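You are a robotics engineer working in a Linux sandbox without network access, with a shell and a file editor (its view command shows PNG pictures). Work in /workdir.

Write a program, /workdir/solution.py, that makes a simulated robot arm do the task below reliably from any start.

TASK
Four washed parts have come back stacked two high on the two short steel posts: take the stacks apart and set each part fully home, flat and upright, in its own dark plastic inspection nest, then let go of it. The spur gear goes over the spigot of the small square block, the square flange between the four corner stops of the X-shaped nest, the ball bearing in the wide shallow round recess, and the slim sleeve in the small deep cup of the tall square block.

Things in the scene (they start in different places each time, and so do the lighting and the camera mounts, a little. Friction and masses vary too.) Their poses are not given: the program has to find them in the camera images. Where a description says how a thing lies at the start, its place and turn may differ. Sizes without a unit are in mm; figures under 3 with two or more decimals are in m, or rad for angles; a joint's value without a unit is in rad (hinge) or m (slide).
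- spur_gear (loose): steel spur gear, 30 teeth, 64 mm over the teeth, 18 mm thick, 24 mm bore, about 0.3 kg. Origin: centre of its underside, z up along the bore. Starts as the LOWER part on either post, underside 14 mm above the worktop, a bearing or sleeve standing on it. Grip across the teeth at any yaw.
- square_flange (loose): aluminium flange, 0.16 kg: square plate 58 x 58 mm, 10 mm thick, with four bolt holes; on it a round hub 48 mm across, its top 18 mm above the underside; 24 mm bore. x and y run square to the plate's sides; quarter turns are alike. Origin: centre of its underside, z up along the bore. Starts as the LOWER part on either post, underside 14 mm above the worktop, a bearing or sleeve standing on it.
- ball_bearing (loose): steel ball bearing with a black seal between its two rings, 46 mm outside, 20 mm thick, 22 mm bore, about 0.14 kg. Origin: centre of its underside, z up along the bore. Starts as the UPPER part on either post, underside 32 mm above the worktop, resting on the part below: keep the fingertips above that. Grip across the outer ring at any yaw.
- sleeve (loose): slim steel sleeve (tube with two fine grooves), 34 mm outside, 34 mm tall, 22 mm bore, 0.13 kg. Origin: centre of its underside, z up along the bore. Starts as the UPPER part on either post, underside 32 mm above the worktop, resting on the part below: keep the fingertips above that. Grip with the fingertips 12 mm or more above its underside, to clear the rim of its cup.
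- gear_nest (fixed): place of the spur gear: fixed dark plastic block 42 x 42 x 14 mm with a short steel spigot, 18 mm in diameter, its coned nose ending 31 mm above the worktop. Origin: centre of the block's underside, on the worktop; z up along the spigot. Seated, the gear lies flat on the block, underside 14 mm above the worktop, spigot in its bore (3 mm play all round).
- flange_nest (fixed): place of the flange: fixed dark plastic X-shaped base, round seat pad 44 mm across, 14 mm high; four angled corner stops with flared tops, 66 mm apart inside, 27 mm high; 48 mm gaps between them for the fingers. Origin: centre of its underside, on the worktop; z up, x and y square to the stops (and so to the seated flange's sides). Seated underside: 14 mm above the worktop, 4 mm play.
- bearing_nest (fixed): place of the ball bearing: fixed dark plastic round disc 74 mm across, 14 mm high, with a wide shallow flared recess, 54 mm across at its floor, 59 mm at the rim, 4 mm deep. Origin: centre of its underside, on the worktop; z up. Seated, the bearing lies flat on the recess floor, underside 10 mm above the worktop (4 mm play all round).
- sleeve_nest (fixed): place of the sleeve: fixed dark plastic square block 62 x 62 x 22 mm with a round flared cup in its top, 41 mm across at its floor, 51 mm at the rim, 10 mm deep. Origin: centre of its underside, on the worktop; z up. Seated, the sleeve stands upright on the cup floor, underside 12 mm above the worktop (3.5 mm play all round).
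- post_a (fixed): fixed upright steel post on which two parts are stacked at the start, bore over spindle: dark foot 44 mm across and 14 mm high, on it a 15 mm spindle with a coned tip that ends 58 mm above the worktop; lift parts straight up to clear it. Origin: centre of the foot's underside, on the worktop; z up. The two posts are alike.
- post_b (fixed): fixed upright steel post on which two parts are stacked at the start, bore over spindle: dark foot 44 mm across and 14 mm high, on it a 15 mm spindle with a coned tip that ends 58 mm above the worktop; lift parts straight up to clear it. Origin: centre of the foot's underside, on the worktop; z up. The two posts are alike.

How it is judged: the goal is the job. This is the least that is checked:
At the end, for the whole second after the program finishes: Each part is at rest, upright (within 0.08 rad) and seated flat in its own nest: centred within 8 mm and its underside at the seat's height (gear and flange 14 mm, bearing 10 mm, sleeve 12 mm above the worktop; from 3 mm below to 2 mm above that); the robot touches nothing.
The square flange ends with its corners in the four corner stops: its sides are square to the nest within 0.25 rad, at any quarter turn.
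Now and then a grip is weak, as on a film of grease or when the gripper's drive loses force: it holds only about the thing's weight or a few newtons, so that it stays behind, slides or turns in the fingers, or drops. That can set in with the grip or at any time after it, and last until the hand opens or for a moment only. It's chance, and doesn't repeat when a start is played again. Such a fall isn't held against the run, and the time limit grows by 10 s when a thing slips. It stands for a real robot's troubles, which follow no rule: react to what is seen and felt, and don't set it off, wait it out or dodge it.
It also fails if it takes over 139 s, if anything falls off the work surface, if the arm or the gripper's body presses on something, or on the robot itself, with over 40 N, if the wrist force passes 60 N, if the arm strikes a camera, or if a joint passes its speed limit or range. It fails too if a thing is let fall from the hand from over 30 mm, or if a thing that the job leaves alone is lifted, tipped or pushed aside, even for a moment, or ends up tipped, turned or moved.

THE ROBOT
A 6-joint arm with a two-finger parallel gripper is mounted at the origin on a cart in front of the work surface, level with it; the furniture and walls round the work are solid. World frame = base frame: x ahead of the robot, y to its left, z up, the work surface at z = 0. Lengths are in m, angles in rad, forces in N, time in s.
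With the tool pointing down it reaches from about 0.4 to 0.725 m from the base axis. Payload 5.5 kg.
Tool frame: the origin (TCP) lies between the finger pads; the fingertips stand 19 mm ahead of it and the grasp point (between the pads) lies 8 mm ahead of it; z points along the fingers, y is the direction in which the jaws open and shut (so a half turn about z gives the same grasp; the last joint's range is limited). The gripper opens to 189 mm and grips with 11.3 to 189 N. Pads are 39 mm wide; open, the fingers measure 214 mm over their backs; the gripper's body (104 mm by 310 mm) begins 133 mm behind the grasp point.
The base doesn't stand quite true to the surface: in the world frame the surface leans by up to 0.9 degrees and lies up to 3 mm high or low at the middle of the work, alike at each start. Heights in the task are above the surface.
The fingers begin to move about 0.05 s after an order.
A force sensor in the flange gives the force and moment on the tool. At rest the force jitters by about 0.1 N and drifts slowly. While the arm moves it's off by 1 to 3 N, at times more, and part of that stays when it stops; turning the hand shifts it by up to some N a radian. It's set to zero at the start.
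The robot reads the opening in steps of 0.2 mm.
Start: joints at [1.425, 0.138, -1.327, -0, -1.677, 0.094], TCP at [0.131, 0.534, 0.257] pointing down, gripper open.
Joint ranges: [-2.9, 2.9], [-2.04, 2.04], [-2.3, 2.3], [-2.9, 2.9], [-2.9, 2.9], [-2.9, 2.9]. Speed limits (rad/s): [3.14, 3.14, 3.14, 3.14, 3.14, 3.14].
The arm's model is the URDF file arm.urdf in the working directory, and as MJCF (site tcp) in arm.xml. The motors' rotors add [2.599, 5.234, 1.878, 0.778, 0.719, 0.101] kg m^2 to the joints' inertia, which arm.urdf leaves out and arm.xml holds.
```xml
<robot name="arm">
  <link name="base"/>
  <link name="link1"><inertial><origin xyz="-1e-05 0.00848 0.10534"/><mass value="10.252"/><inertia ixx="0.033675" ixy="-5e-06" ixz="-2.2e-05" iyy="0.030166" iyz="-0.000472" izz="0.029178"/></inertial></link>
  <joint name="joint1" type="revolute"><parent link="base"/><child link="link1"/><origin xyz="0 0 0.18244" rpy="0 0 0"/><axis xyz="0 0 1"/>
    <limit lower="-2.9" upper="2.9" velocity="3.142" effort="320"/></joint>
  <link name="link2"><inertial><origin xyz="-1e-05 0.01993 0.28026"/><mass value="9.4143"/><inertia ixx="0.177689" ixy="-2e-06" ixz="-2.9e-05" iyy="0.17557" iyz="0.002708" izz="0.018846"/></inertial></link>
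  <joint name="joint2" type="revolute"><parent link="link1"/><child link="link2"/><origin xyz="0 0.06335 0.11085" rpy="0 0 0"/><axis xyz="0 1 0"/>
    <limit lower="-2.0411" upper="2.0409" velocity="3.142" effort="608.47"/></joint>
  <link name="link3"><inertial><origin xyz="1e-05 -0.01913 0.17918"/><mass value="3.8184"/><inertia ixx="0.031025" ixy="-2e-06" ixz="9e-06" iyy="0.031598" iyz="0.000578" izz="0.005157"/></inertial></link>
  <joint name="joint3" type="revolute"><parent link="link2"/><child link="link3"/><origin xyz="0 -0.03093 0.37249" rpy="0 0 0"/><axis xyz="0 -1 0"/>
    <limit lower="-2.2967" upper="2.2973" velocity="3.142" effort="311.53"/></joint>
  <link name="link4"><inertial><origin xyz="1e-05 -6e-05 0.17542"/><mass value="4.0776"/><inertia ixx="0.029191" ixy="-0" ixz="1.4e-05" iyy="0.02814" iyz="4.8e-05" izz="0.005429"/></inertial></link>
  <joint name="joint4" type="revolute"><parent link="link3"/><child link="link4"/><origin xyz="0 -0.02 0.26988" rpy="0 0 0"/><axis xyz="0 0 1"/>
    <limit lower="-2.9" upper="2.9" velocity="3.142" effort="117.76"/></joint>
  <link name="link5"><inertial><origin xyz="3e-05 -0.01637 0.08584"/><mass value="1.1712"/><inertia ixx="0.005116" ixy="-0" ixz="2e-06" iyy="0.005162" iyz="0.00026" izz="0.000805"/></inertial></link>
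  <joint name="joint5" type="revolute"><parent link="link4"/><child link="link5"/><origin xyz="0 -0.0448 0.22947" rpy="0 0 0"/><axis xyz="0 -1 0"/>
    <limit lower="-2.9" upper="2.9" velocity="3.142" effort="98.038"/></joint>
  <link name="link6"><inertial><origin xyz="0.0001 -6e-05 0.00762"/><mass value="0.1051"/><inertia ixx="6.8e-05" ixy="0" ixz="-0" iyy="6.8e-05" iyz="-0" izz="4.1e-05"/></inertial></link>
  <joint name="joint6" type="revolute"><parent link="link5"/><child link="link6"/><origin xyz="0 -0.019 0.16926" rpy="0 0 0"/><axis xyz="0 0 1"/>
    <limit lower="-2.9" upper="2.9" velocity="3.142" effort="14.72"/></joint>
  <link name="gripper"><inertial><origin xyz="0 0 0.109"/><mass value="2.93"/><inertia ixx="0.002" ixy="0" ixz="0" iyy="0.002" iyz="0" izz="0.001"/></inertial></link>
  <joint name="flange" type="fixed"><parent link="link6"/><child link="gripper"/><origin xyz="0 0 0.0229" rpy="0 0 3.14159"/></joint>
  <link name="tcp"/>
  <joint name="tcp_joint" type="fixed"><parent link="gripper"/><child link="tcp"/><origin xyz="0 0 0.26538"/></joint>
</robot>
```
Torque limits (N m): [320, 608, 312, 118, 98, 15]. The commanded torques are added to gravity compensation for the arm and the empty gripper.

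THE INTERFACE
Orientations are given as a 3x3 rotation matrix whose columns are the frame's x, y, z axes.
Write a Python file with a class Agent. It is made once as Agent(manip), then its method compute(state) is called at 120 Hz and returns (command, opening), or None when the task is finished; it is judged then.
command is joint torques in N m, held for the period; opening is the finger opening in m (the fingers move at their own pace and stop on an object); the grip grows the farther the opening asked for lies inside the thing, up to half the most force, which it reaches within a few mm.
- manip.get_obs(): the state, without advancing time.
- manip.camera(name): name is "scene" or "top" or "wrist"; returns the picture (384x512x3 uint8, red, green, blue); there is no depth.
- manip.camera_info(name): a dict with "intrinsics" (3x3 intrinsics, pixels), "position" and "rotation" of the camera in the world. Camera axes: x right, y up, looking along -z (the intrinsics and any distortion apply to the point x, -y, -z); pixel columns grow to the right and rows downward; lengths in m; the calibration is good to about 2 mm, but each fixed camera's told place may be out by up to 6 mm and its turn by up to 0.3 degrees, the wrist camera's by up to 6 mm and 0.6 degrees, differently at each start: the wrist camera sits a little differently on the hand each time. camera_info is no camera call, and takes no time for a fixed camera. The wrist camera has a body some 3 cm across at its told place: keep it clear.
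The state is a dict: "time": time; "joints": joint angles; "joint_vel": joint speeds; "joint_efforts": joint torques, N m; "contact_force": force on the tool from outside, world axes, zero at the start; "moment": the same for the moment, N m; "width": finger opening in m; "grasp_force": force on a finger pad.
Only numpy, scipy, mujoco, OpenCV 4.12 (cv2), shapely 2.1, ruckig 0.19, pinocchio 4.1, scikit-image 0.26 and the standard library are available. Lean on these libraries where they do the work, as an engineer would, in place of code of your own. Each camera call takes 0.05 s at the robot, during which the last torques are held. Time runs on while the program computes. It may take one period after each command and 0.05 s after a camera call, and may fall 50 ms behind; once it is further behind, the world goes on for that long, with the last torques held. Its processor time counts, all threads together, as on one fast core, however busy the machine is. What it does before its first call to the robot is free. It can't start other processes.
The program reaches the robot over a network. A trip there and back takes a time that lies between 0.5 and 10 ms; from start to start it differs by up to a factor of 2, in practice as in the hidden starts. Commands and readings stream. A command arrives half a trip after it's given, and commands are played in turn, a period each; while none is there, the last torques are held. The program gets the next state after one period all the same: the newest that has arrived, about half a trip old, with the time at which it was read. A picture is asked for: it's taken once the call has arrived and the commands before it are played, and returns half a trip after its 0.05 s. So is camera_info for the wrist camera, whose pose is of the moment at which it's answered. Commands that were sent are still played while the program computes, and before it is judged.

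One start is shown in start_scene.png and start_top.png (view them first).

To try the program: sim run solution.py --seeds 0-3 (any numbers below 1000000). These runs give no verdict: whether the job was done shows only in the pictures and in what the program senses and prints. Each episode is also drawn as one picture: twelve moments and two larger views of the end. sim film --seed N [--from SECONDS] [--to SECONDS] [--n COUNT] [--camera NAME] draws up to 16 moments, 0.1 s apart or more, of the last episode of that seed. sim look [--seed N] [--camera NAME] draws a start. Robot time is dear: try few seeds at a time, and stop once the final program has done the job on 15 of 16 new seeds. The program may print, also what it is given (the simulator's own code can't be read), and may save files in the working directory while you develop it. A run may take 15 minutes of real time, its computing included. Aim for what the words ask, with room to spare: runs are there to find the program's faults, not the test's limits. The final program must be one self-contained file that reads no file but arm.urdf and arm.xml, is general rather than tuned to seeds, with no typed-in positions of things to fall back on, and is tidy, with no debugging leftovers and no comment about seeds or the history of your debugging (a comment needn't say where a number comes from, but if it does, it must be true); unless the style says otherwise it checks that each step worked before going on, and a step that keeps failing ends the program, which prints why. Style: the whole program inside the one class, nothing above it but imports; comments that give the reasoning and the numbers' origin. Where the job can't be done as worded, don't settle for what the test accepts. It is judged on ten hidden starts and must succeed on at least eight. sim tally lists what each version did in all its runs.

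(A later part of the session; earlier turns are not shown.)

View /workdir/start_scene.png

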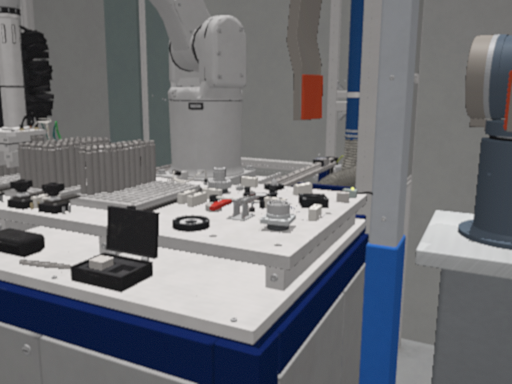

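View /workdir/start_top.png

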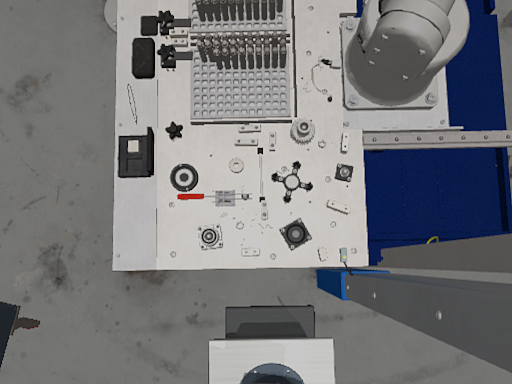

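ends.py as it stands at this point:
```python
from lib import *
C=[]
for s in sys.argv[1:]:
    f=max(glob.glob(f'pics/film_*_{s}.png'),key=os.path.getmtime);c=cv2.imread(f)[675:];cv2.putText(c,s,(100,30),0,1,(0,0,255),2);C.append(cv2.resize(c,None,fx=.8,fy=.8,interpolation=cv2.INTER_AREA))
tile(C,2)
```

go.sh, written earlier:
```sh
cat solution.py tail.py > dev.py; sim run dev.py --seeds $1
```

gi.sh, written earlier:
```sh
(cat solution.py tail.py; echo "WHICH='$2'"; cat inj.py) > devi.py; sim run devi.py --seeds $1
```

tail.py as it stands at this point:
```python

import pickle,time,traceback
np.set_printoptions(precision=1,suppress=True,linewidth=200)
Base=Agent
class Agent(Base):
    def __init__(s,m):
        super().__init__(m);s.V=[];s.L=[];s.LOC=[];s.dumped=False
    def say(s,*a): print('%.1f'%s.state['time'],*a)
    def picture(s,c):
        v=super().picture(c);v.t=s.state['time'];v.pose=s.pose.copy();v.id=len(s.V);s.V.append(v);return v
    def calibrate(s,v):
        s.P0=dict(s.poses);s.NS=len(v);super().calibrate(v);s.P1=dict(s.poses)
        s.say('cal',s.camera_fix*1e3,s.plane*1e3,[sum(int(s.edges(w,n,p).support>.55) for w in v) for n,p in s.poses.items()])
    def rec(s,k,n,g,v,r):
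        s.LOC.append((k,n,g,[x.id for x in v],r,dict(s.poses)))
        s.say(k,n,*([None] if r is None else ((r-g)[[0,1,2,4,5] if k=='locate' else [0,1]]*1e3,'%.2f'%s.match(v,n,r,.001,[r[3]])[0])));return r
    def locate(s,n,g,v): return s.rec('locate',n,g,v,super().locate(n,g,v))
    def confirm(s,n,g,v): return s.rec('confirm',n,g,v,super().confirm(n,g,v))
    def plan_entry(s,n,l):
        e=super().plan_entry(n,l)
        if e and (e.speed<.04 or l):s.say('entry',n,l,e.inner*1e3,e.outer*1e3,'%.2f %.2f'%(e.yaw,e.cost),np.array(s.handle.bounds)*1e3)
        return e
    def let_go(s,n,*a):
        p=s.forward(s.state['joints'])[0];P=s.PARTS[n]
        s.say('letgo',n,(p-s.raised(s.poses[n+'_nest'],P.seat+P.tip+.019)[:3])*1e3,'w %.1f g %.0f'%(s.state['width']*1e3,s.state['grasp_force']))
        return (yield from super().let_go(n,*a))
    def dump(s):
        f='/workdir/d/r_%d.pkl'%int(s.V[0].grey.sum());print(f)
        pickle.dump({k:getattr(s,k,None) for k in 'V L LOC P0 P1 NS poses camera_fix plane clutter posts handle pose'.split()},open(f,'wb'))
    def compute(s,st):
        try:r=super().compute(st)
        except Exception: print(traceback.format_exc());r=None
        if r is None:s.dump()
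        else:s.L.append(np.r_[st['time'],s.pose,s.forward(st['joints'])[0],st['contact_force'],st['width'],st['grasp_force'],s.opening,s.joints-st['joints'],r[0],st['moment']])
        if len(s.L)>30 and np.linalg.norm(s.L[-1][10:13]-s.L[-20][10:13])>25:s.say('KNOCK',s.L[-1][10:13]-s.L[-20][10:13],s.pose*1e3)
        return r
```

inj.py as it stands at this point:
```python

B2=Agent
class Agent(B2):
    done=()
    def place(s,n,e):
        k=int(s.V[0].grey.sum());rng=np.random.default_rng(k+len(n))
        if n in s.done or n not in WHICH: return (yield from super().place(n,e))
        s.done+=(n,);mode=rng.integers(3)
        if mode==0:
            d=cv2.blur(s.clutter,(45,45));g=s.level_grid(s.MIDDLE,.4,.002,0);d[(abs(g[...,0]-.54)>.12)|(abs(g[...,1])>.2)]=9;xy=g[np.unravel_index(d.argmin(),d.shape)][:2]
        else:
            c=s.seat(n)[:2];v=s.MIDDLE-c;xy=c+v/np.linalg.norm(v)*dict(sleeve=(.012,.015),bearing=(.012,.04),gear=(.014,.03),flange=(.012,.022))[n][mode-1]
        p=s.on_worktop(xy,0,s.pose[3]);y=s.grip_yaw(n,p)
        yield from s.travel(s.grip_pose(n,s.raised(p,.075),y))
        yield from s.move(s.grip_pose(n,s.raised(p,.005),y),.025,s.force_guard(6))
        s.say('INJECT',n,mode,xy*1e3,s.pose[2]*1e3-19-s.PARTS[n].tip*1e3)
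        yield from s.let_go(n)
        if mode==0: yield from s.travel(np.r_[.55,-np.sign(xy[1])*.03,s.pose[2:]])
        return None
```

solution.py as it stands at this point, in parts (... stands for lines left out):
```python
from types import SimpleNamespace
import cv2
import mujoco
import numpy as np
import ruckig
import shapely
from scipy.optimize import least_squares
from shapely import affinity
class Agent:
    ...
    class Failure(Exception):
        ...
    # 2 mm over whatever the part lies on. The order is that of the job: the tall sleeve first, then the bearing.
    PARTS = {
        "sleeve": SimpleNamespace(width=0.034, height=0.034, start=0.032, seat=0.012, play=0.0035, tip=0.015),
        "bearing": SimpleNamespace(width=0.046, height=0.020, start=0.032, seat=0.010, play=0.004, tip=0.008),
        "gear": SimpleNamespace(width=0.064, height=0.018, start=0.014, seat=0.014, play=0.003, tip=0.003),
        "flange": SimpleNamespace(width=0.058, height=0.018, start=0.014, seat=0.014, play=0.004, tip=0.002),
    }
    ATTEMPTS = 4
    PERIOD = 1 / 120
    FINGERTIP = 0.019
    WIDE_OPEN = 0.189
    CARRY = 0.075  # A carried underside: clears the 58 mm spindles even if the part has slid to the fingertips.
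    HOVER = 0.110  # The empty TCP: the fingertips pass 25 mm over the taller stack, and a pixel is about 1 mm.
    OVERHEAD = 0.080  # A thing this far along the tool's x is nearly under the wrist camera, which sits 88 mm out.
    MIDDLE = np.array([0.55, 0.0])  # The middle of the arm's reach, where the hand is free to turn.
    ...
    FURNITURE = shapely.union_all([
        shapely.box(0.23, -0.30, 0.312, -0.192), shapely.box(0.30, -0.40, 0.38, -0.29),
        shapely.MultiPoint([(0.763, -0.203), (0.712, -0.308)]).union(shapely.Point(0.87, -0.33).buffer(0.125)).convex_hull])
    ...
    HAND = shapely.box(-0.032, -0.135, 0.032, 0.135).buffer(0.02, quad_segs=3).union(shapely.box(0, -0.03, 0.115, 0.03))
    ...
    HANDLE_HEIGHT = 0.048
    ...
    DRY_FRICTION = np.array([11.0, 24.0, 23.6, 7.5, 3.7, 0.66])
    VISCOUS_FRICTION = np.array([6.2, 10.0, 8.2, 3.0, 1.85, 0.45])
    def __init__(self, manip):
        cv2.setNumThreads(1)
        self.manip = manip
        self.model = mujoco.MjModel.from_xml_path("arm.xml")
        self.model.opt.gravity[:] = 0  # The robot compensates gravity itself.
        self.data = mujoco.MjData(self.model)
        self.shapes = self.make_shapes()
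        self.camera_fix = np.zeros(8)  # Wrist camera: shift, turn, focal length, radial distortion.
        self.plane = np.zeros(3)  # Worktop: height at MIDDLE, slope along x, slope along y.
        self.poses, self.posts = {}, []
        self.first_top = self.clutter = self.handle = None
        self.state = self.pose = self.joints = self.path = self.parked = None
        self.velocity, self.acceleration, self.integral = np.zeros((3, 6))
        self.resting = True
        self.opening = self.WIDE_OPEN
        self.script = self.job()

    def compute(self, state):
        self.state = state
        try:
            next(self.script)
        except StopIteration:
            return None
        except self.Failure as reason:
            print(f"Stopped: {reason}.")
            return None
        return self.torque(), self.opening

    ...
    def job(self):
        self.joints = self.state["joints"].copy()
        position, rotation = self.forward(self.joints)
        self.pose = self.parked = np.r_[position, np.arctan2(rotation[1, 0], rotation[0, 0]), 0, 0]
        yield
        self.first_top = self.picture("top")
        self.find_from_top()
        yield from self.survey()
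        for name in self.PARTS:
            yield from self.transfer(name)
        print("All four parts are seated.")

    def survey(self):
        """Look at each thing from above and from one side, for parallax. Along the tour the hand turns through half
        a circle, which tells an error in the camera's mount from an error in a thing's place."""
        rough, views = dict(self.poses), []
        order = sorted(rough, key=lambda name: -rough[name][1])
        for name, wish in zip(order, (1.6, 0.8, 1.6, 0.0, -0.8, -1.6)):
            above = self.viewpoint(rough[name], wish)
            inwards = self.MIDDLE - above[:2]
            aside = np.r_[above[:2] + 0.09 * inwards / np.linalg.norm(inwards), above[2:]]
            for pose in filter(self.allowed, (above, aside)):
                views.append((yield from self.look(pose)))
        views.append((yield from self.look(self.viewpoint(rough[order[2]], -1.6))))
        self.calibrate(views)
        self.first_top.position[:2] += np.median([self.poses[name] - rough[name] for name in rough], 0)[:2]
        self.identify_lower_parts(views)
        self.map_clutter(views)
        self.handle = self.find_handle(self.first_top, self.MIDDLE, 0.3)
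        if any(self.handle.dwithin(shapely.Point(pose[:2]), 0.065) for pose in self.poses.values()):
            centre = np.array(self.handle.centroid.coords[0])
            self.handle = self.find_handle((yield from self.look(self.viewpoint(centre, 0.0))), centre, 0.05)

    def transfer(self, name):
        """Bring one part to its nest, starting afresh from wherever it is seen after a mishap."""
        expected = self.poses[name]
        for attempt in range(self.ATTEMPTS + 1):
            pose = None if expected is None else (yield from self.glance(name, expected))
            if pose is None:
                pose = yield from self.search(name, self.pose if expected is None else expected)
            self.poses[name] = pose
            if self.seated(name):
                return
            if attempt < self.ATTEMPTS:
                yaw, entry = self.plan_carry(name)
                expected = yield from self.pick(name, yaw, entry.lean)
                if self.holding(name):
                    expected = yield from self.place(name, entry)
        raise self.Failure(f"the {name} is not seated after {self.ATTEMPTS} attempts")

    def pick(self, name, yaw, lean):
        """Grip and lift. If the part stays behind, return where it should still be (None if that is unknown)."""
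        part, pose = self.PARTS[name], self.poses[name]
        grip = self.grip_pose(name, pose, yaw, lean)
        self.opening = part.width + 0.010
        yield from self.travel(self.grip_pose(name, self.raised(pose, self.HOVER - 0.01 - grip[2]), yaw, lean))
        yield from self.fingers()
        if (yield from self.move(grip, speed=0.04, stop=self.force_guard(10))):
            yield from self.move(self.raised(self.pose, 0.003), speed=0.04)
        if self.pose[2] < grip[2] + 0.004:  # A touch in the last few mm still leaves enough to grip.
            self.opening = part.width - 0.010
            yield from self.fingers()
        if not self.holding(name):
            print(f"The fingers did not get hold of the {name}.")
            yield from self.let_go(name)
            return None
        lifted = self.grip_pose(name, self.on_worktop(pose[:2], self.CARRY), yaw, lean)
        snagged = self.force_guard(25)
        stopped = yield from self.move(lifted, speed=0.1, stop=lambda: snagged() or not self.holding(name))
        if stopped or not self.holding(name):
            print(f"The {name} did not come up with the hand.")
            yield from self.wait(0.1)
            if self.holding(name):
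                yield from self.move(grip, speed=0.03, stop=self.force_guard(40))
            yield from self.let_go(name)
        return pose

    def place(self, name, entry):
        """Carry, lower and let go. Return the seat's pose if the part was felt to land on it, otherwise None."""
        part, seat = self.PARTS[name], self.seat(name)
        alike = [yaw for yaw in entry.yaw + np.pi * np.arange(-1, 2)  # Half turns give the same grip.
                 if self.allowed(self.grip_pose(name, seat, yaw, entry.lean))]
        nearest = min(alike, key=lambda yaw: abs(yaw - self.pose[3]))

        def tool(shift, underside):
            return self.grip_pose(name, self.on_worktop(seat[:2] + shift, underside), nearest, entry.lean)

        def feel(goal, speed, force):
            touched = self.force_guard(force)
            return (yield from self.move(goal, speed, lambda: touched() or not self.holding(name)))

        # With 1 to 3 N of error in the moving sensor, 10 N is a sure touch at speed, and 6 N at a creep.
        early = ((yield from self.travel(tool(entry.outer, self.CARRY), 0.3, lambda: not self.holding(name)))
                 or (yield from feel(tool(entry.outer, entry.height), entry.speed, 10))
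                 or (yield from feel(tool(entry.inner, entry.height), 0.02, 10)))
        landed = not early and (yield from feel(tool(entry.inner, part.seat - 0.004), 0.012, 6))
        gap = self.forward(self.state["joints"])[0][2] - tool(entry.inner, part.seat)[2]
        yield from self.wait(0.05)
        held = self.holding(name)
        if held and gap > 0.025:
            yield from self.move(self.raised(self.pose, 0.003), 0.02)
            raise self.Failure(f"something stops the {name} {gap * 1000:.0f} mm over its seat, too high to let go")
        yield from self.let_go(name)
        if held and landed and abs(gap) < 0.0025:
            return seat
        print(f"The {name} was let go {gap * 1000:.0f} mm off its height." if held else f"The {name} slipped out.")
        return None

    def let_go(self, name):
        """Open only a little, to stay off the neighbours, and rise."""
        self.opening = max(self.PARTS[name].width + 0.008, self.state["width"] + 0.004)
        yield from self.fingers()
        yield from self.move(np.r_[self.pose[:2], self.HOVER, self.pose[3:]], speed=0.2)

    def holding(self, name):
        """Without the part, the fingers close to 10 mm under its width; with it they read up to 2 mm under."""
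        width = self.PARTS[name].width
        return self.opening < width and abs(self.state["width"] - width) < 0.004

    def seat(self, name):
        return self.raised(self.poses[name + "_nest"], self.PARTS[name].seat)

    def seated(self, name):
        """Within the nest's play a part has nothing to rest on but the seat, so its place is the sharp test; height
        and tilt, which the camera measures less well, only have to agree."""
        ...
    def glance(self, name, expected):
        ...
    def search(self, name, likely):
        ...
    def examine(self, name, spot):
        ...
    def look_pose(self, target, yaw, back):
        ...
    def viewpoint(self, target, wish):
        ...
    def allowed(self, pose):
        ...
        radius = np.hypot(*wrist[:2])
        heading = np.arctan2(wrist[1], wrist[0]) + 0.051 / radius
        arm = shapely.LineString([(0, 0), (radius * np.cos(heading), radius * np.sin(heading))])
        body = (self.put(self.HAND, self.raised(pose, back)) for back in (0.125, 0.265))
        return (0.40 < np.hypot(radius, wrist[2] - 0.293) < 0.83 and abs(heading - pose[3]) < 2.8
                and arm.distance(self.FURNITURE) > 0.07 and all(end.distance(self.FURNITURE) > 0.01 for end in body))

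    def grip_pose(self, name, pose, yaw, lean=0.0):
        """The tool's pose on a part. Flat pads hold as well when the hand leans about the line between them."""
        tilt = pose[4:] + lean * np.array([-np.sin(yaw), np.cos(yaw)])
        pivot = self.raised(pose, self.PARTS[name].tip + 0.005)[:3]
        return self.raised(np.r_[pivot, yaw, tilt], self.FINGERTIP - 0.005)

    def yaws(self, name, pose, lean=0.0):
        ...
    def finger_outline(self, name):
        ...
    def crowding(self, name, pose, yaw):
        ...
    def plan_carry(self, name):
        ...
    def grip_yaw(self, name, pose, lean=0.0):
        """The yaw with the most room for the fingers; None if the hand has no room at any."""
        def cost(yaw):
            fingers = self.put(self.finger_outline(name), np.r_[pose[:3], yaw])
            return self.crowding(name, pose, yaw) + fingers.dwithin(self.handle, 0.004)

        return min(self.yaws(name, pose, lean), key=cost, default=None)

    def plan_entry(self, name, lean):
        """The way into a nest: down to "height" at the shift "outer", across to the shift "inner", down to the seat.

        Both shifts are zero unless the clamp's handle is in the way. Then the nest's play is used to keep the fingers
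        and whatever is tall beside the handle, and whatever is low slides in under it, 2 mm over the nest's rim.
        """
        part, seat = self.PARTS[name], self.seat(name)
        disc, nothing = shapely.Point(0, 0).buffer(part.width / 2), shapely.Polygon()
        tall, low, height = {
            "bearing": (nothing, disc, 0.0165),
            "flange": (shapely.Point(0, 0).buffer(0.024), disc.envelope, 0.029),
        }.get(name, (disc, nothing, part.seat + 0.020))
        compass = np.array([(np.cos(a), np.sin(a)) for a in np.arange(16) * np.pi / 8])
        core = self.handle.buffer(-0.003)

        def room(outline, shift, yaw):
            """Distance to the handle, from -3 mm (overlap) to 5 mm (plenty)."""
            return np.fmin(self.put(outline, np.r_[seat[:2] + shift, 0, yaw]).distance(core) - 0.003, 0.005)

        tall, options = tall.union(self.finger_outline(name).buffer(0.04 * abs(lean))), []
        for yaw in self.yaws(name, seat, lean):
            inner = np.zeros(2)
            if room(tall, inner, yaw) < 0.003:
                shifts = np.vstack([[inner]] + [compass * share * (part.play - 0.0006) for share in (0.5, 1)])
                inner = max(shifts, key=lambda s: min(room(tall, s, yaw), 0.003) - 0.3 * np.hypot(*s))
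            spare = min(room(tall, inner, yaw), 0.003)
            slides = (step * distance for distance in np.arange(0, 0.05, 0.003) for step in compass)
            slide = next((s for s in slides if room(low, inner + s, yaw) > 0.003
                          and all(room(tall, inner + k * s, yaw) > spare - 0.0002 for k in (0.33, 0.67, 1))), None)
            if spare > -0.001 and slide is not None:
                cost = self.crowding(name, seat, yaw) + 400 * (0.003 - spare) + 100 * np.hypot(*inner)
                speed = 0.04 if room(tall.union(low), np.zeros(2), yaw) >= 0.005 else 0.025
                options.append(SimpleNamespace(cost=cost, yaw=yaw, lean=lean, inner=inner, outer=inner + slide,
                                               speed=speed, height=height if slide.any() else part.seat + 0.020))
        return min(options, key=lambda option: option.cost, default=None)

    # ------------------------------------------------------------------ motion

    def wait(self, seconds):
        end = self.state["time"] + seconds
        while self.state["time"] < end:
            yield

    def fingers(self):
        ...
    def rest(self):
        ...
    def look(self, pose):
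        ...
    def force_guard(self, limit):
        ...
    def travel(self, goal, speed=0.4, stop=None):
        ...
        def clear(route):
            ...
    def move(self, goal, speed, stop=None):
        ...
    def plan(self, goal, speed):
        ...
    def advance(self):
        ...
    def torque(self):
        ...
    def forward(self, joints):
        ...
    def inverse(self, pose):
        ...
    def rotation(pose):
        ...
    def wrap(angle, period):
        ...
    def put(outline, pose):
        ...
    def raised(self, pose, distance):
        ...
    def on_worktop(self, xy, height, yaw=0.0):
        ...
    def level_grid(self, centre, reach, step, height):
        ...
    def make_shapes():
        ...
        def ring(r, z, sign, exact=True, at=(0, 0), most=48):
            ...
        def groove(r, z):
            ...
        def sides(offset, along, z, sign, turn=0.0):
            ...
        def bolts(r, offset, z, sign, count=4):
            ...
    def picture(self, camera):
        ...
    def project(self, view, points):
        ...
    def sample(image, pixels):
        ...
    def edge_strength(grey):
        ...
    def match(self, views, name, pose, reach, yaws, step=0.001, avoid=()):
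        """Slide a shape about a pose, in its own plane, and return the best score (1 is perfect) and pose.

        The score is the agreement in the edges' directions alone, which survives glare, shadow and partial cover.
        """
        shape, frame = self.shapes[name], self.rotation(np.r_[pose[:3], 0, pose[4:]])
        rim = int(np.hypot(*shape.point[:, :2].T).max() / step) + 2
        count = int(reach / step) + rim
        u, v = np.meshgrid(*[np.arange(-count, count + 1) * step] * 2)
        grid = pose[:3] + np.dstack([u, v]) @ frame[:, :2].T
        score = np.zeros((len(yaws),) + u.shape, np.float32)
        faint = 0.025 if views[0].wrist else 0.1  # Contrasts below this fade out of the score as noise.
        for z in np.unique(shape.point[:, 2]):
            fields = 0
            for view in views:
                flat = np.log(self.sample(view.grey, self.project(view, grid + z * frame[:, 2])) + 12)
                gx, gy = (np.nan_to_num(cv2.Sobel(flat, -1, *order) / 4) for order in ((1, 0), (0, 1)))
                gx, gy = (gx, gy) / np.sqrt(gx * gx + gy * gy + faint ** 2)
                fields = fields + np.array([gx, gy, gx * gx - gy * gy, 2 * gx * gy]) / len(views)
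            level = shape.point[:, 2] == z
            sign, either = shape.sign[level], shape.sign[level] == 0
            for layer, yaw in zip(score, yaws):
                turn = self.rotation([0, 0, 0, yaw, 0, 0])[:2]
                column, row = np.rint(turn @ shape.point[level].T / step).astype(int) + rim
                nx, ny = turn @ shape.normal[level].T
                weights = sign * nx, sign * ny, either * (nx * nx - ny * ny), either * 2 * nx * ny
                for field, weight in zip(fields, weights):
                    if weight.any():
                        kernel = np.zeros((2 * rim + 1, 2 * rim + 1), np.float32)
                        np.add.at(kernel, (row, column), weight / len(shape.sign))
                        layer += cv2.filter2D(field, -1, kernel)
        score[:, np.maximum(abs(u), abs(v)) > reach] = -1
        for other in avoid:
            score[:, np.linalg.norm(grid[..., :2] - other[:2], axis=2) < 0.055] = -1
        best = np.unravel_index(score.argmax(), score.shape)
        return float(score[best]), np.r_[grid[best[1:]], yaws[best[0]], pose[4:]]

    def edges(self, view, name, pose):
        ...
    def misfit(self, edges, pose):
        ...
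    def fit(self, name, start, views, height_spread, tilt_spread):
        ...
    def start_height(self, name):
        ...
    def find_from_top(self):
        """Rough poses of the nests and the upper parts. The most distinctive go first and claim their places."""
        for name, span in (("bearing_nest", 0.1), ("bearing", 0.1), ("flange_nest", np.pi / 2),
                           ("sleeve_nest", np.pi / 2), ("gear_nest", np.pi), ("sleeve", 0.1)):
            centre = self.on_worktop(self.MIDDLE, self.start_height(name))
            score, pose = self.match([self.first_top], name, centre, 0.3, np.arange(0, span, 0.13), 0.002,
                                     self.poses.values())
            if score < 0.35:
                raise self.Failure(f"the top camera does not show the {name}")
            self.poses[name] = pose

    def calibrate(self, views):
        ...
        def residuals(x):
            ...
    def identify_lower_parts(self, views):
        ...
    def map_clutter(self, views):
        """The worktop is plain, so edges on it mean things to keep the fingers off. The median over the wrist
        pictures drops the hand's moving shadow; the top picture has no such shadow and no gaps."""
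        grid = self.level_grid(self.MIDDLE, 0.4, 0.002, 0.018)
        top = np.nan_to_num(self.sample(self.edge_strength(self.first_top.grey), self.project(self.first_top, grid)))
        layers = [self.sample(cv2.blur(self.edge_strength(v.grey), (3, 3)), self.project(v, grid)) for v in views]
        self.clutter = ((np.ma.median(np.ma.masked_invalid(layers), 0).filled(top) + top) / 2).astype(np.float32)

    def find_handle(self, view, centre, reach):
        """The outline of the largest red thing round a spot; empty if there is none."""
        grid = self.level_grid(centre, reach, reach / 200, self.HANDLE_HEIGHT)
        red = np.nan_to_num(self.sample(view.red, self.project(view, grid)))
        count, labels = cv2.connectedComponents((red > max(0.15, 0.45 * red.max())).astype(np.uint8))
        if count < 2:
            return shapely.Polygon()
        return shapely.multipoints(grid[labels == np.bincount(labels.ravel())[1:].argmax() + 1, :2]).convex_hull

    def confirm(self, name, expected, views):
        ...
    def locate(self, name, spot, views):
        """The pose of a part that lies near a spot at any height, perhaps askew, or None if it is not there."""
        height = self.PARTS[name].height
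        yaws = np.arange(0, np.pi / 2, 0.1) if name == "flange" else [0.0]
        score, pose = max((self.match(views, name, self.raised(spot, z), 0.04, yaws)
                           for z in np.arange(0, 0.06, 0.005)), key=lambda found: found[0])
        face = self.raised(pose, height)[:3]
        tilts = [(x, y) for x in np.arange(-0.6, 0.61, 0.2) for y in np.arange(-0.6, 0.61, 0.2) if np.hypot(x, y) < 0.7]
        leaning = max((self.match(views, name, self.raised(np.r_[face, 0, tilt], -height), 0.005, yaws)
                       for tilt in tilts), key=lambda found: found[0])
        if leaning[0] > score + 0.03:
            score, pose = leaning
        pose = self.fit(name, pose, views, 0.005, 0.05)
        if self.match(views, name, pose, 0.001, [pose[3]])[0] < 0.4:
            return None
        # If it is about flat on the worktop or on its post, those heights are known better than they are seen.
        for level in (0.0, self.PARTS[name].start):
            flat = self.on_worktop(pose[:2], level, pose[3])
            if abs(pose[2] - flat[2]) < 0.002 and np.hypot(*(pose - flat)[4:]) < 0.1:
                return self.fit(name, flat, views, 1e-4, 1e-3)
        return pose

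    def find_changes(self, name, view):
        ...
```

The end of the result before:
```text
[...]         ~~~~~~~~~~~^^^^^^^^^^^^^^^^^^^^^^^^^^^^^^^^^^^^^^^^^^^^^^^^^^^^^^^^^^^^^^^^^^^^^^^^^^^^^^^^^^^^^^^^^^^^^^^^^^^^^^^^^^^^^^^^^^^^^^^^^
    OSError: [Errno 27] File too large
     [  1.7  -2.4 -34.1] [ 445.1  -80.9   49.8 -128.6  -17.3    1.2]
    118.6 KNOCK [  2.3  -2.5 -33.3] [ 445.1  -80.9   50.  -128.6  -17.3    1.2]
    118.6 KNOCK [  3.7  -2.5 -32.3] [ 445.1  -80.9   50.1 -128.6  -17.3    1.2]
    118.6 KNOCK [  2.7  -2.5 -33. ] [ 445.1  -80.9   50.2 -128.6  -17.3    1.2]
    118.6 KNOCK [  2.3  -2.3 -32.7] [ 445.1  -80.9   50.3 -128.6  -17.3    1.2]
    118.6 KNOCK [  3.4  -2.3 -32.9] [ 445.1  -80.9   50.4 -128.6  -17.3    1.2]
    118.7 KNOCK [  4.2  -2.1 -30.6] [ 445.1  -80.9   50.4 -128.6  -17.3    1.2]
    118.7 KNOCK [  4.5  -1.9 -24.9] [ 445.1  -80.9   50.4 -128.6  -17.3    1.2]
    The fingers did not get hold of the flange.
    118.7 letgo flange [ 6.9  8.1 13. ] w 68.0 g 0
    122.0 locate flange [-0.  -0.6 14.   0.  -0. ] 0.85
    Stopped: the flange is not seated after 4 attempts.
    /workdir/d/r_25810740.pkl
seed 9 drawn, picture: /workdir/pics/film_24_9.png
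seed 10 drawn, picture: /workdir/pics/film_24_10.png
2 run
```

```bash
cd /workdir; ls -l d/r_22712538.pkl; rm d/r_22712538.pkl d/r_21969486.pkl d/r_24385792.pkl d/r_25810740.pkl; sim film --seed 6 --from 51 --to 66.4 --n 12 --camera wrist; python3 ends.py 6 7 9 10
```

View /workdir/m.png

```text
-rw-r--r-- 1 agent agent 67108864 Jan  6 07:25 d/r_22712538.pkl
picture: /workdir/pics/part_2_6.png
```

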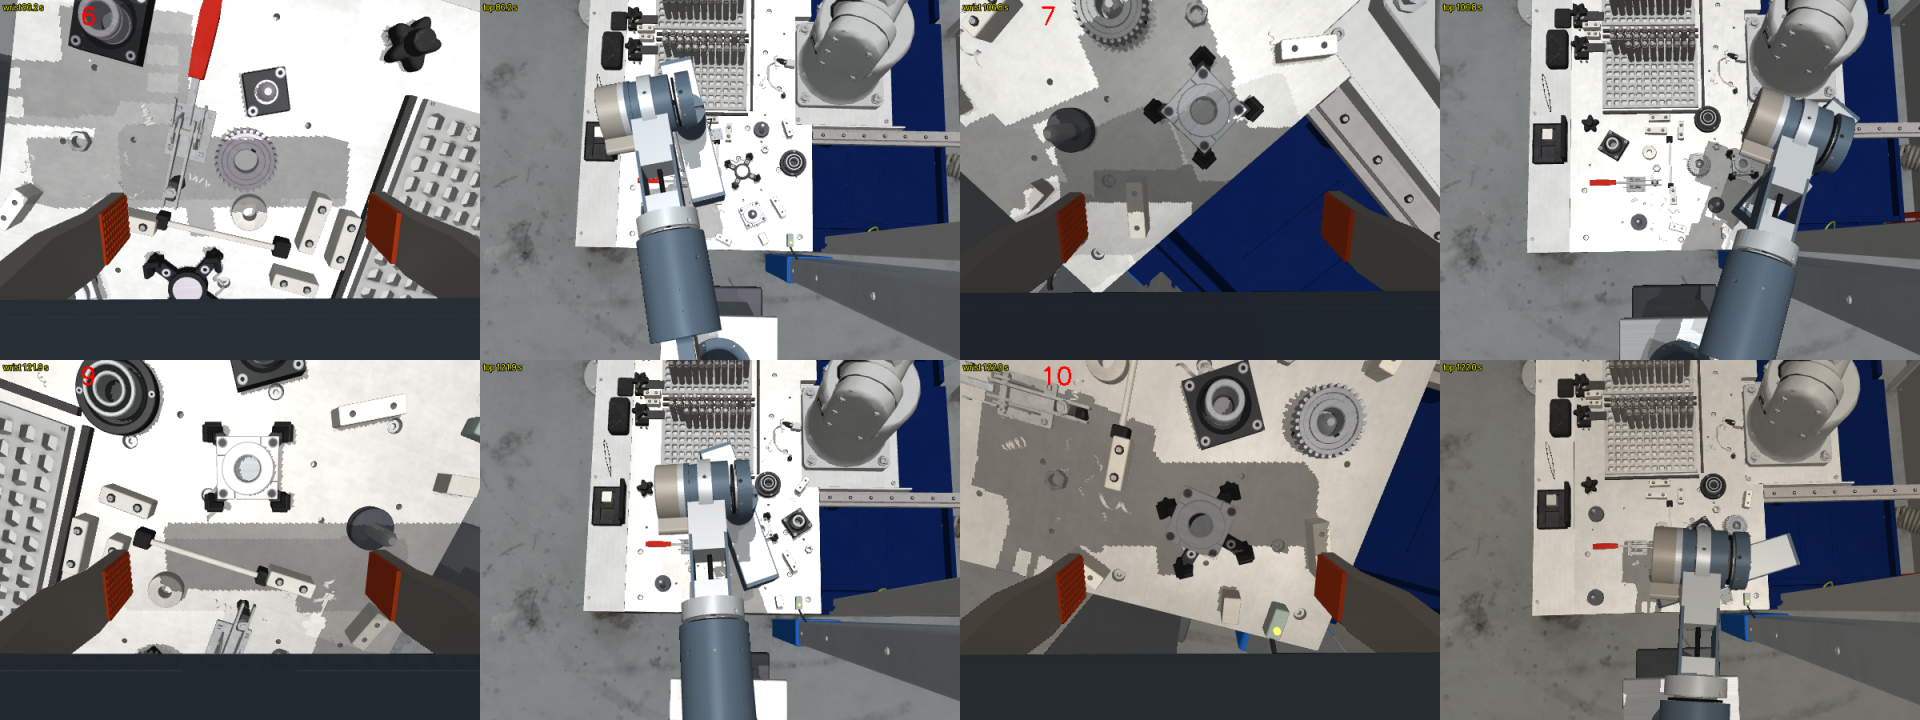

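```bash
cd /workdir; cp solution.py v2.py; python3 - <<'E'
s=open('solution.py').read()
def rep(a,b):
    global s
    assert s.count(a)==1,a
    s=s.replace(a,b)
def between(a,b,new):
    global s
    i=s.index(a);j=s.index(b,i);s=s[:i]+new+s[j:]
rep('''            yield from self.transfer(name)
        print(''','''            yield from self.transfer(name)
        if self.mishap and self.state["time"] < self.TIME_LIMIT - 15:
            for name in self.PARTS:  # A stray part may have knocked one that was seated before it.
                yield from self.transfer(name)
        print(''')
rep("    ATTEMPTS = 4\n","    ATTEMPTS = 5\n    TIME_LIMIT = 139\n")
rep("        self.first_top = self.clutter = self.handle = None\n","        self.first_top = self.clutter = self.handle = None\n        self.blocked = shapely.Polygon()  # Where the fingers have met something on their way down.\n        self.mishap = False\n")
between("            if attempt < self.ATTEMPTS:","    def seat(self",'''            if attempt < self.ATTEMPTS:
                self.mishap |= attempt > 0
                grip, yaw, entry = self.plan_carry(name)
                expected = yield from self.pick(grip, yaw)
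                if self.holding(grip):
                    expected = yield from self.place(grip, entry)
        raise self.Failure(f"the {name} is not seated after {self.ATTEMPTS} attempts")

    def pick(self, grip, yaw):
        """Grip and lift. Return where the part should be if it has stayed behind (None if that is unknown)."""
        pose = self.poses[grip.name]
        down = self.grip_pose(grip, pose, yaw)
        self.opening = grip.width + 0.010
        yield from self.travel(self.raised(down, self.HOVER - 0.01 - down[2]))
        yield from self.fingers()
        if (yield from self.move(down, self.APPROACH, self.force_guard(10))):
            self.blocked = self.blocked.union(self.put(self.finger_outline(grip), self.pose))
            yield from self.move(self.raised(self.pose, 0.003), self.APPROACH)
        if self.pose[2] < down[2] + 0.004:  # A touch at the very end still leaves enough to grip.
            self.opening = grip.width - 0.010
            yield from self.fingers()
        if not self.holding(grip):
            print(f"The fingers did not get hold of the {grip.name}.")
            yield from self.let_go(grip)
            return None
        lifted = self.grip_pose(grip, self.on_worktop(pose[:2], self.CARRY), yaw)
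        snagged = self.force_guard(25)
        if (yield from self.move(lifted, 0.1, lambda: snagged() or not self.holding(grip))) or not self.holding(grip):
            print(f"The {grip.name} did not come up with the hand.")
            yield from self.wait(0.1)
            if self.holding(grip):
                yield from self.move(self.raised(self.pose, -0.002), self.CREEP)  # Takes the strain off the snag.
                yield from self.move(down, 2 * self.CREEP, self.force_guard(15))
            yield from self.let_go(grip)
        return pose

    def place(self, grip, entry):
        """Carry, lower and let go. Return the seat's pose if the part was felt to land on it, otherwise None."""
        name = grip.name
        part, seat = self.PARTS[name], self.seat(name)
        alike = [yaw for yaw in entry.yaw + np.pi * np.arange(-1, 2)  # Half turns give the same grip.
                 if self.allowed(self.grip_pose(grip, seat, yaw))]
        nearest = min(alike, key=lambda yaw: abs(yaw - self.pose[3]))

        def tool(shift, underside):
            return self.grip_pose(grip, self.on_worktop(seat[:2] + shift, underside), nearest)

        def feel(goal, speed, force):
            touched = self.force_guard(force)
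            return (yield from self.move(goal, speed, lambda: touched() or not self.holding(grip)))

        # With 1 to 3 N of error in the moving sensor, 10 N is a sure touch at speed, and 6 N at a creep.
        early = ((yield from self.travel(tool(entry.outer, self.CARRY), 0.3, lambda: not self.holding(grip)))
                 or (yield from feel(tool(entry.outer, entry.height), entry.speed, 10))
                 or (yield from feel(tool(entry.inner, entry.height), 2 * self.CREEP, 10)))
        landed = not early and (yield from feel(tool(entry.inner, part.seat - 0.003), self.CREEP, 6))
        gap = self.forward(self.state["joints"])[0][2] - tool(entry.inner, part.seat)[2]
        yield from self.wait(0.05)
        held = self.holding(grip)
        if held and gap > 0.025:
            yield from self.move(self.raised(self.pose, 0.003), self.CREEP)
            raise self.Failure(f"something stops the {name} {gap * 1000:.0f} mm over its seat, too high to let go")
        yield from self.let_go(grip)
        if held and landed and abs(gap) < 0.002:
            return seat
        print(f"The {name} was not felt to land at the seat's height." if held else f"The {name} slipped out.")
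        return None

    def let_go(self, grip):
        """Open only a little, to stay off the neighbours, and rise."""
        if self.opening < grip.width:
            self.opening = max(grip.width + 0.008, self.state["width"] + 0.004)
        yield from self.fingers()
        yield from self.move(np.r_[self.pose[:2], self.HOVER, self.pose[3:]], 0.2)

    def holding(self, grip):
        """Without the part, the fingers close to 10 mm under its width; with it they read up to 2 mm under."""
        return self.opening < grip.width and abs(self.state["width"] - grip.width) < 0.004

''')
rep("    MIDDLE =","    APPROACH = 0.035  # m/s. Meeting something rigid at this speed gives some 35 N before the arm has stopped.\n    CREEP = 0.012\n    MIDDLE =")
between("    def grip_pose(","    # ------------------------------------------------------------------ motion",'''    def grip_pose(self, grip, pose, yaw):
        """The tool's pose on a part that has the given pose."""
        return self.raised(np.r_[pose[:3], yaw, pose[4:]], grip.tip + self.FINGERTIP)

    def yaws(self, grip, pose):
        """Yaws with room for the hand: any for the round parts, quarter turns apart for the flange."""
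        if grip.name == "flange":
            yaws = pose[3] + grip.twist + np.arange(-5, 5) * np.pi / 2
        else:
            yaws = np.arange(-24, 25) * np.pi / 24
        return [yaw for yaw in yaws if self.allowed(self.grip_pose(grip, pose, yaw))]

    @staticmethod
    def finger_outline(grip):
        """The fingers, 39 by 12.5 mm, from shut on the part to 5 mm off it."""
        half = grip.width / 2
        return shapely.MultiPolygon([shapely.box(-0.02, side * half, 0.02, side * (half + 0.018)) for side in (1, -1)])

    def crowding(self, grip, pose, yaw):
        """The share of the ground under and just round the fingers that has clutter on it. Nearby nests and posts,
        and places where the fingers were stopped before, count extra; turning the hand counts a little."""
        across = grip.width / 2 + np.arange(0.005, 0.024, 0.002)
        local = np.dstack(np.meshgrid(np.arange(-0.024, 0.025, 0.002), np.r_[across, -across]))
        spots = pose[:2] + local @ self.rotation([0, 0, 0, yaw, 0, 0])[:2, :2].T
        cost = np.nan_to_num(self.sample(self.clutter, (spots - self.MIDDLE + 0.4) / 0.002))
        cost += 3 * shapely.contains_xy(self.blocked, spots[..., 0], spots[..., 1])
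        for other in self.posts + [self.seat(name) for name in self.PARTS]:
            if np.hypot(*(other - pose)[:2]) > 0.02:
                cost += 2 * np.clip((0.05 - np.linalg.norm(spots - other[:2], axis=2)) / 0.02, 0, 1)
        return cost.mean() + 0.005 * abs(yaw - self.pose[3])

    def plan_carry(self, name):
        """Choose the grip, its yaw and the way into the nest. The flange is best held by two sides, which squares
        it to the hand; where those have no room, its round hub (48 mm, over the 10 mm plate) allows any twist."""
        part, pose = self.PARTS[name], self.poses[name]
        grips = [SimpleNamespace(name=name, width=part.width, tip=part.tip, twist=0.0, cost=0.0)]
        if name == "flange":
            grips += [SimpleNamespace(name=name, width=0.048, tip=0.0118, twist=twist, cost=0.3)
                      for twist in np.arange(8) * np.pi / 16]
        entries = [(grip, entry) for grip in grips if (entry := self.plan_entry(grip))]
        if not entries:
            raise self.Failure(f"the clamp's handle or the furniture leaves no way into the {name}'s nest")

        def cost(plan):
            grip, yaw, entry = plan
            fingers = self.put(self.finger_outline(grip), np.r_[pose[:3], yaw])
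            return grip.cost + entry.cost + self.crowding(grip, pose, yaw) + 3 * fingers.dwithin(self.handle, 0.004)

        plans = [(grip, yaw, entry) for grip, entry in entries for yaw in self.yaws(grip, pose)]
        if not plans:
            raise self.Failure(f"the hand has no room to grip the {name} where it lies")
        return min(plans, key=cost)

    def plan_entry(self, grip):
        """The way into a nest: down to "height" at the shift "outer", across to the shift "inner", down to the seat.

        Both shifts are zero unless the clamp's handle is in the way. Then the nest's play is used to keep the fingers
        and whatever is tall beside the handle, and whatever is low slides in under it, 2 mm or so over the nest's rim.
        """
        part, seat = self.PARTS[grip.name], self.seat(grip.name)
        disc, nothing = shapely.Point(0, 0).buffer(part.width / 2), shapely.Polygon()
        creep_from = part.seat + 0.020  # Allows for a part that has slid down in the fingers.
        tall, low, over_rim = {
            "bearing": (nothing, disc, 0.0165),
            "flange": (shapely.Point(0, 0).buffer(0.024), disc.envelope, 0.029),
        }.get(grip.name, (disc, nothing, creep_from))
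        compass = np.array([(np.cos(a), np.sin(a)) for a in np.arange(16) * np.pi / 8])
        core = self.handle.buffer(-0.003)

        def room(outline, shift, yaw):
            """Distance to the handle, from -3 mm (overlap) to 5 mm (plenty)."""
            return np.fmin(self.put(outline, np.r_[seat[:2] + shift, 0, yaw]).distance(core) - 0.003, 0.005)

        tall, options = tall.union(self.finger_outline(grip)), []
        for yaw in self.yaws(grip, seat):
            inner = np.zeros(2)
            if room(tall, inner, yaw) < 0.003:
                shifts = np.vstack([[inner]] + [compass * share * (part.play - 0.0006) for share in (0.5, 1)])
                inner = max(shifts, key=lambda s: min(room(tall, s, yaw), 0.003) - 0.3 * np.hypot(*s))
            spare = min(room(tall, inner, yaw), 0.003)
            if spare < -0.001:
                continue
            slides = (step * distance for distance in np.arange(0, 0.05, 0.003) for step in compass)
            slide = next((s for s in slides if room(low, inner + s, yaw) > 0.003
                          and all(room(tall, inner + k * s, yaw) > spare - 0.0002 for k in (0.33, 0.67, 1))), None)
            if slide is not None:
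                tight = room(tall.union(low), np.zeros(2), yaw) < 0.005
                options.append(SimpleNamespace(
                    cost=self.crowding(grip, seat, yaw) + 400 * (0.003 - spare) + 100 * np.hypot(*inner),
                    yaw=yaw, inner=inner, outer=inner + slide, height=over_rim if slide.any() else creep_from,
                    speed=2 * self.CREEP if tight else self.APPROACH))
        return min(options, key=lambda option: option.cost, default=None)

''')
rep('''        for other in avoid:
            score[:, np.linalg.norm(grid[..., :2] - other[:2], axis=2) < 0.055] = -1''','''        for other, radius in avoid:
            score[:, np.linalg.norm(grid[..., :2] - other[:2], axis=2) < radius] = -1''')
rep("                                     self.poses.values())","                                     [(claimed, 0.055) for claimed in self.poses.values()])")
between("        score, pose = max((self.match(views, name, self.raised(spot, z)","        face = ",'''        bores = [self.raised(self.poses[other], part.height) for other, part in self.PARTS.items() if other != name]
        level_matches = []
        for z in np.arange(0, 0.06, 0.004):
            lookalikes = [(bore, 0.008) for bore in bores if abs(bore[2] - spot[2] - z - height) < 0.014]
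            level_matches.append(self.match(views, name, self.raised(spot, z), 0.05, yaws, avoid=lookalikes))
        score, pose = max(level_matches, key=lambda found: found[0])
''')
between('''        pictures drops the hand's moving''',"    def find_handle",'''        pictures drops the hand's moving shadow, but also whatever is not at the height assumed, so several heights
        are tried. The top picture is coarser, but has no such shadow and no gaps."""
        strengths, near = [cv2.blur(self.edge_strength(view.grey), (3, 3)) for view in views], 0
        pixels = self.project(self.first_top, self.level_grid(self.MIDDLE, 0.4, 0.002, 0.02))
        far = np.nan_to_num(self.sample(self.edge_strength(self.first_top.grey), pixels))
        for height in (0.012, 0.024, 0.038):
            grid = self.level_grid(self.MIDDLE, 0.4, 0.002, height)
            layers = [self.sample(strength, self.project(view, grid)) for strength, view in zip(strengths, views)]
            near = np.maximum(near, np.ma.median(np.ma.masked_invalid(layers), 0).filled(far))
        self.clutter = ((near + far) / 2).astype(np.float32)

''')
open('solution.py','w').write(s)
t=open('tail.py').read();s=t
between("    def plan_entry","    def compute",'''    def plan_carry(s,n):
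        g,y,e=r=super().plan_carry(n);s.G.append((g,np.r_[s.poses[n][:3],y],np.r_[s.seat(n)[:2]+e.inner,0,e.yaw]))
        if e.speed<.03 or g.cost:s.say('entry',n,g.width,g.twist,e.inner*1e3,e.outer*1e3,'%.2f %.2f'%(e.yaw,e.cost))
        return r
    def let_go(s,g):
        p=s.forward(s.state['joints'])[0];n=g.name;d=(p-s.raised(s.seat(n),g.tip+.019)[:3])*1e3
        if abs(d).max()>1.2 or s.state['grasp_force']<80:s.say('letgo',n,d,'w %.1f g %.0f'%(s.state['width']*1e3,s.state['grasp_force']))
        return (yield from super().let_go(g))
    def dump(s):
        f='/workdir/d/r_%d.pkl'%int(s.V[0].grey.sum());print(f)
        for v in s.V:v.grey=v.grey.astype(np.float16);v.red=None
        pickle.dump({k:getattr(s,k,None) for k in 'G V L LOC P0 P1 NS poses camera_fix plane clutter posts handle pose'.split()},open(f,'wb'))
''')
s=s.replace("s.dumped=False","s.G=[];s.kt=0").replace(">25:s.say('KNOCK'",">25 and st['time']>s.kt+1:s.kt=st['time'];s.say('KNOCK'")
s=s.replace("        s.say(k,n,*(","        if k=='confirm' and r is not None and abs(r-g)[:2].max()<.0013 and s.match(v,n,r,.001,[r[3]])[0]>.65:return r\n        s.say(k,n,*(")
open('tail.py','w').write(s)
s=open('inj.py').read()
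s=s.replace("def place(s,n,e):","def place(s,G,e):\n        n=G.name").replace("place(n,e)","place(G,e)").replace("y=s.grip_yaw(n,p)","y=min(s.yaws(G,p),key=lambda y:s.crowding(G,p,y))").replace("grip_pose(n,","grip_pose(G,").replace("let_go(n)","let_go(G)")
open('inj.py','w').write(s)
E
sh gi.sh 6 "gear"; sh gi.sh 10 "flange"; sh go.sh 11-14
```

```text
seed 6: ran (90.94 s, 5.9 s of it while the program computed)
  peaks (forces smoothed over 0.04 s; joint_speed as a share of its limit): {'wrist_N': 24.39, 'joint_speed': 0.65}
  printed:
    15.9 cal [-2.6  0.1 -3.2  4.8 -2.3 -2.3  6.9  1.8] [  0.8   1.  -12.6] [6, 5, 9, 3, 4, 5]
    51.5 INJECT gear 1 [576.1 156.4] 28.445341694310137
    51.5 letgo gear [ -2.4 -13.1  16.1] w 62.0 g 55
    56.6 locate gear [  7.9 -52.3   0.3  -0.   -0. ] 0.77
    60.6 KNOCK [-3.6  0.2 33.7] [ 584.   105.1   22.4 1832.6  -12.6   -1. ]
    66.6 letgo gear [ 0.1 -0.1  2.2] w 62.9 g 95
    The gear was not felt to land at the seat's height.
    71.8 locate gear [-0.3 -0.5 13.8 -0.  -0. ] 0.94
    All four parts are seated.
    /workdir/d/r_22712538.pkl
seed 6 drawn, picture: /workdir/pics/film_25_6.png
1 run
seed 10: ran (123.83 s, 33.08 s of it while the program computed)
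  peaks (forces smoothed over 0.04 s; joint_speed as a share of its limit): {'wrist_N': 31.36, 'joint_speed': 0.67}
  printed:
    15.5 cal [ 2.5  2.6  1.2 -0.2 -4.8 -3.3 -0.9 -1.6] [ -0.4  -1.6 -17.5] [6, 2, 6, 8, 6, 3]
    64.2 INJECT flange 1 [447.4 -81.6] 27.088953838371992
    64.2 letgo flange [ 9.5  8.2 12.1] w 57.6 g 102
    64.3 KNOCK [  1.3 -19.9  17.2] [447.5 -80.8  48.1  38.4 -17.5   1.6]
    67.6 locate flange [-2.4 -0.8 14.   0.  -0. ] 0.84
    75.9 KNOCK [-5.8  1.6 30.8] [ 445.1  -81.    48.1 -125.2  -17.5    1.6]
    The fingers did not get hold of the flange.
    76.2 letgo flange [ 7.   8.  13.1] w 68.0 g 0
    79.3 locate flange [-0.1 -0.6 14.   0.  -0. ] 0.85
    87.5 KNOCK [-6.6  5.5 27.8] [ 445.1  -81.    47.8 1445.7  -17.5    1.6]
    The fingers did not get hold of the flange.
    87.8 letgo flange [ 6.9  8.  13.1] w 68.0 g 0
    91.9 locate flange [-0.2 -0.5 14.   0.  -0. ] 0.88
    100.0 KNOCK [-6.3  4.  29.4] [ 445.   -80.9   48.1 -126.6  -17.5    1.6]
    The fingers did not get hold of the flange.
    100.3 letgo flange [ 6.8  8.1 13.1] w 68.0 g 0
    103.4 locate flange [ 0.1 -0.7 14.   0.  -0. ] 0.85
    111.8 KNOCK [-6.5  5.  28.2] [ 445.1  -81.    47.8 1445.6  -17.5    1.6]
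    The fingers did not get hold of the flange.
    112.1 letgo flange [ 6.9  8.  13.1] w 68.0 g 0
    116.2 locate flange [-0.2 -0.5 14.   0.  -0. ] 0.87
    Stopped: the flange is not seated after 5 attempts.
    /workdir/d/r_25810740.pkl
seed 10 drawn, picture: /workdir/pics/film_26_10.png
1 run
seed 11: ran (66.92 s, 4.13 s of it while the program computed)
  peaks (forces smoothed over 0.04 s; joint_speed as a share of its limit): {'wrist_N': 12.38, 'joint_speed': 0.68}
  printed:
    15.4 cal [-1.1  2.7  1.5  4.7  8.1  3.6  0.1  8.5] [ -0.5   1.2 -13.6] [5, 9, 6, 4, 4, 6]
    All four parts are seated.
    /workdir/d/r_24088116.pkl
seed 12: ran (74.99 s, 4.95 s of it while the program computed)
  peaks (forces smoothed over 0.04 s; joint_speed as a share of its limit): {'wrist_N': 11.74, 'joint_speed': 0.69}
  printed:
    16.1 cal [-1.4 -2.  -2.5  3.4 -6.7  2.1 10.5  0. ] [  0.6   0.1 -14. ] [10, 4, 3, 3, 9, 5]
    All four parts are seated.
    /workdir/d/r_24619414.pkl
seed 13: ran (88.83 s, 10.84 s of it while the program computed)
  peaks (forces smoothed over 0.04 s; joint_speed as a share of its limit): {'wrist_N': 11.74, 'joint_speed': 0.7}
  printed:
    15.8 cal [-3.   1.2 -2.6 -5.6  4.4  3.2  2.7  1.2] [  1.2  -3.3 -14.6] [4, 3, 6, 6, 4, 7]
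    47.0 letgo bearing [ 0.2  0.  -2.7] w 44.5 g 27
    The bearing was not felt to land at the seat's height.
    52.2 locate bearing [  0.1   0.1   9.6  22.7 -11. ] 1.00
    67.9 confirm gear [-0.2 -0.3] 0.60
    78.4 letgo flange [0.1 0.3 4.7] w 56.8 g 94
    The flange was not felt to land at the seat's height.
    81.9 locate flange [ 0.2  0.2 14.  -0.   0. ] 0.86
    All four parts are seated.
    /workdir/d/r_24348428.pkl
seed 14: ran (67.08 s, 4.75 s of it while the program computed)
  peaks (forces smoothed over 0.04 s; joint_speed as a share of its limit): {'wrist_N': 13.1, 'joint_speed': 0.61}
  printed:
    16.8 cal [-3.   2.5 -0.  -0.7 -5.5  0.2  7.6  1.5] [  0.2  -1.6 -13.9] [4, 4, 6, 10, 7, 2]
    All four parts are seated.
    /workdir/d/r_25106604.pkl
seed 11 drawn, picture: /workdir/pics/film_30_11.png
seed 12 drawn, picture: /workdir/pics/film_30_12.png
seed 13 drawn, picture: /workdir/pics/film_30_13.png
seed 14 drawn, picture: /workdir/pics/film_30_14.png
4 run
```

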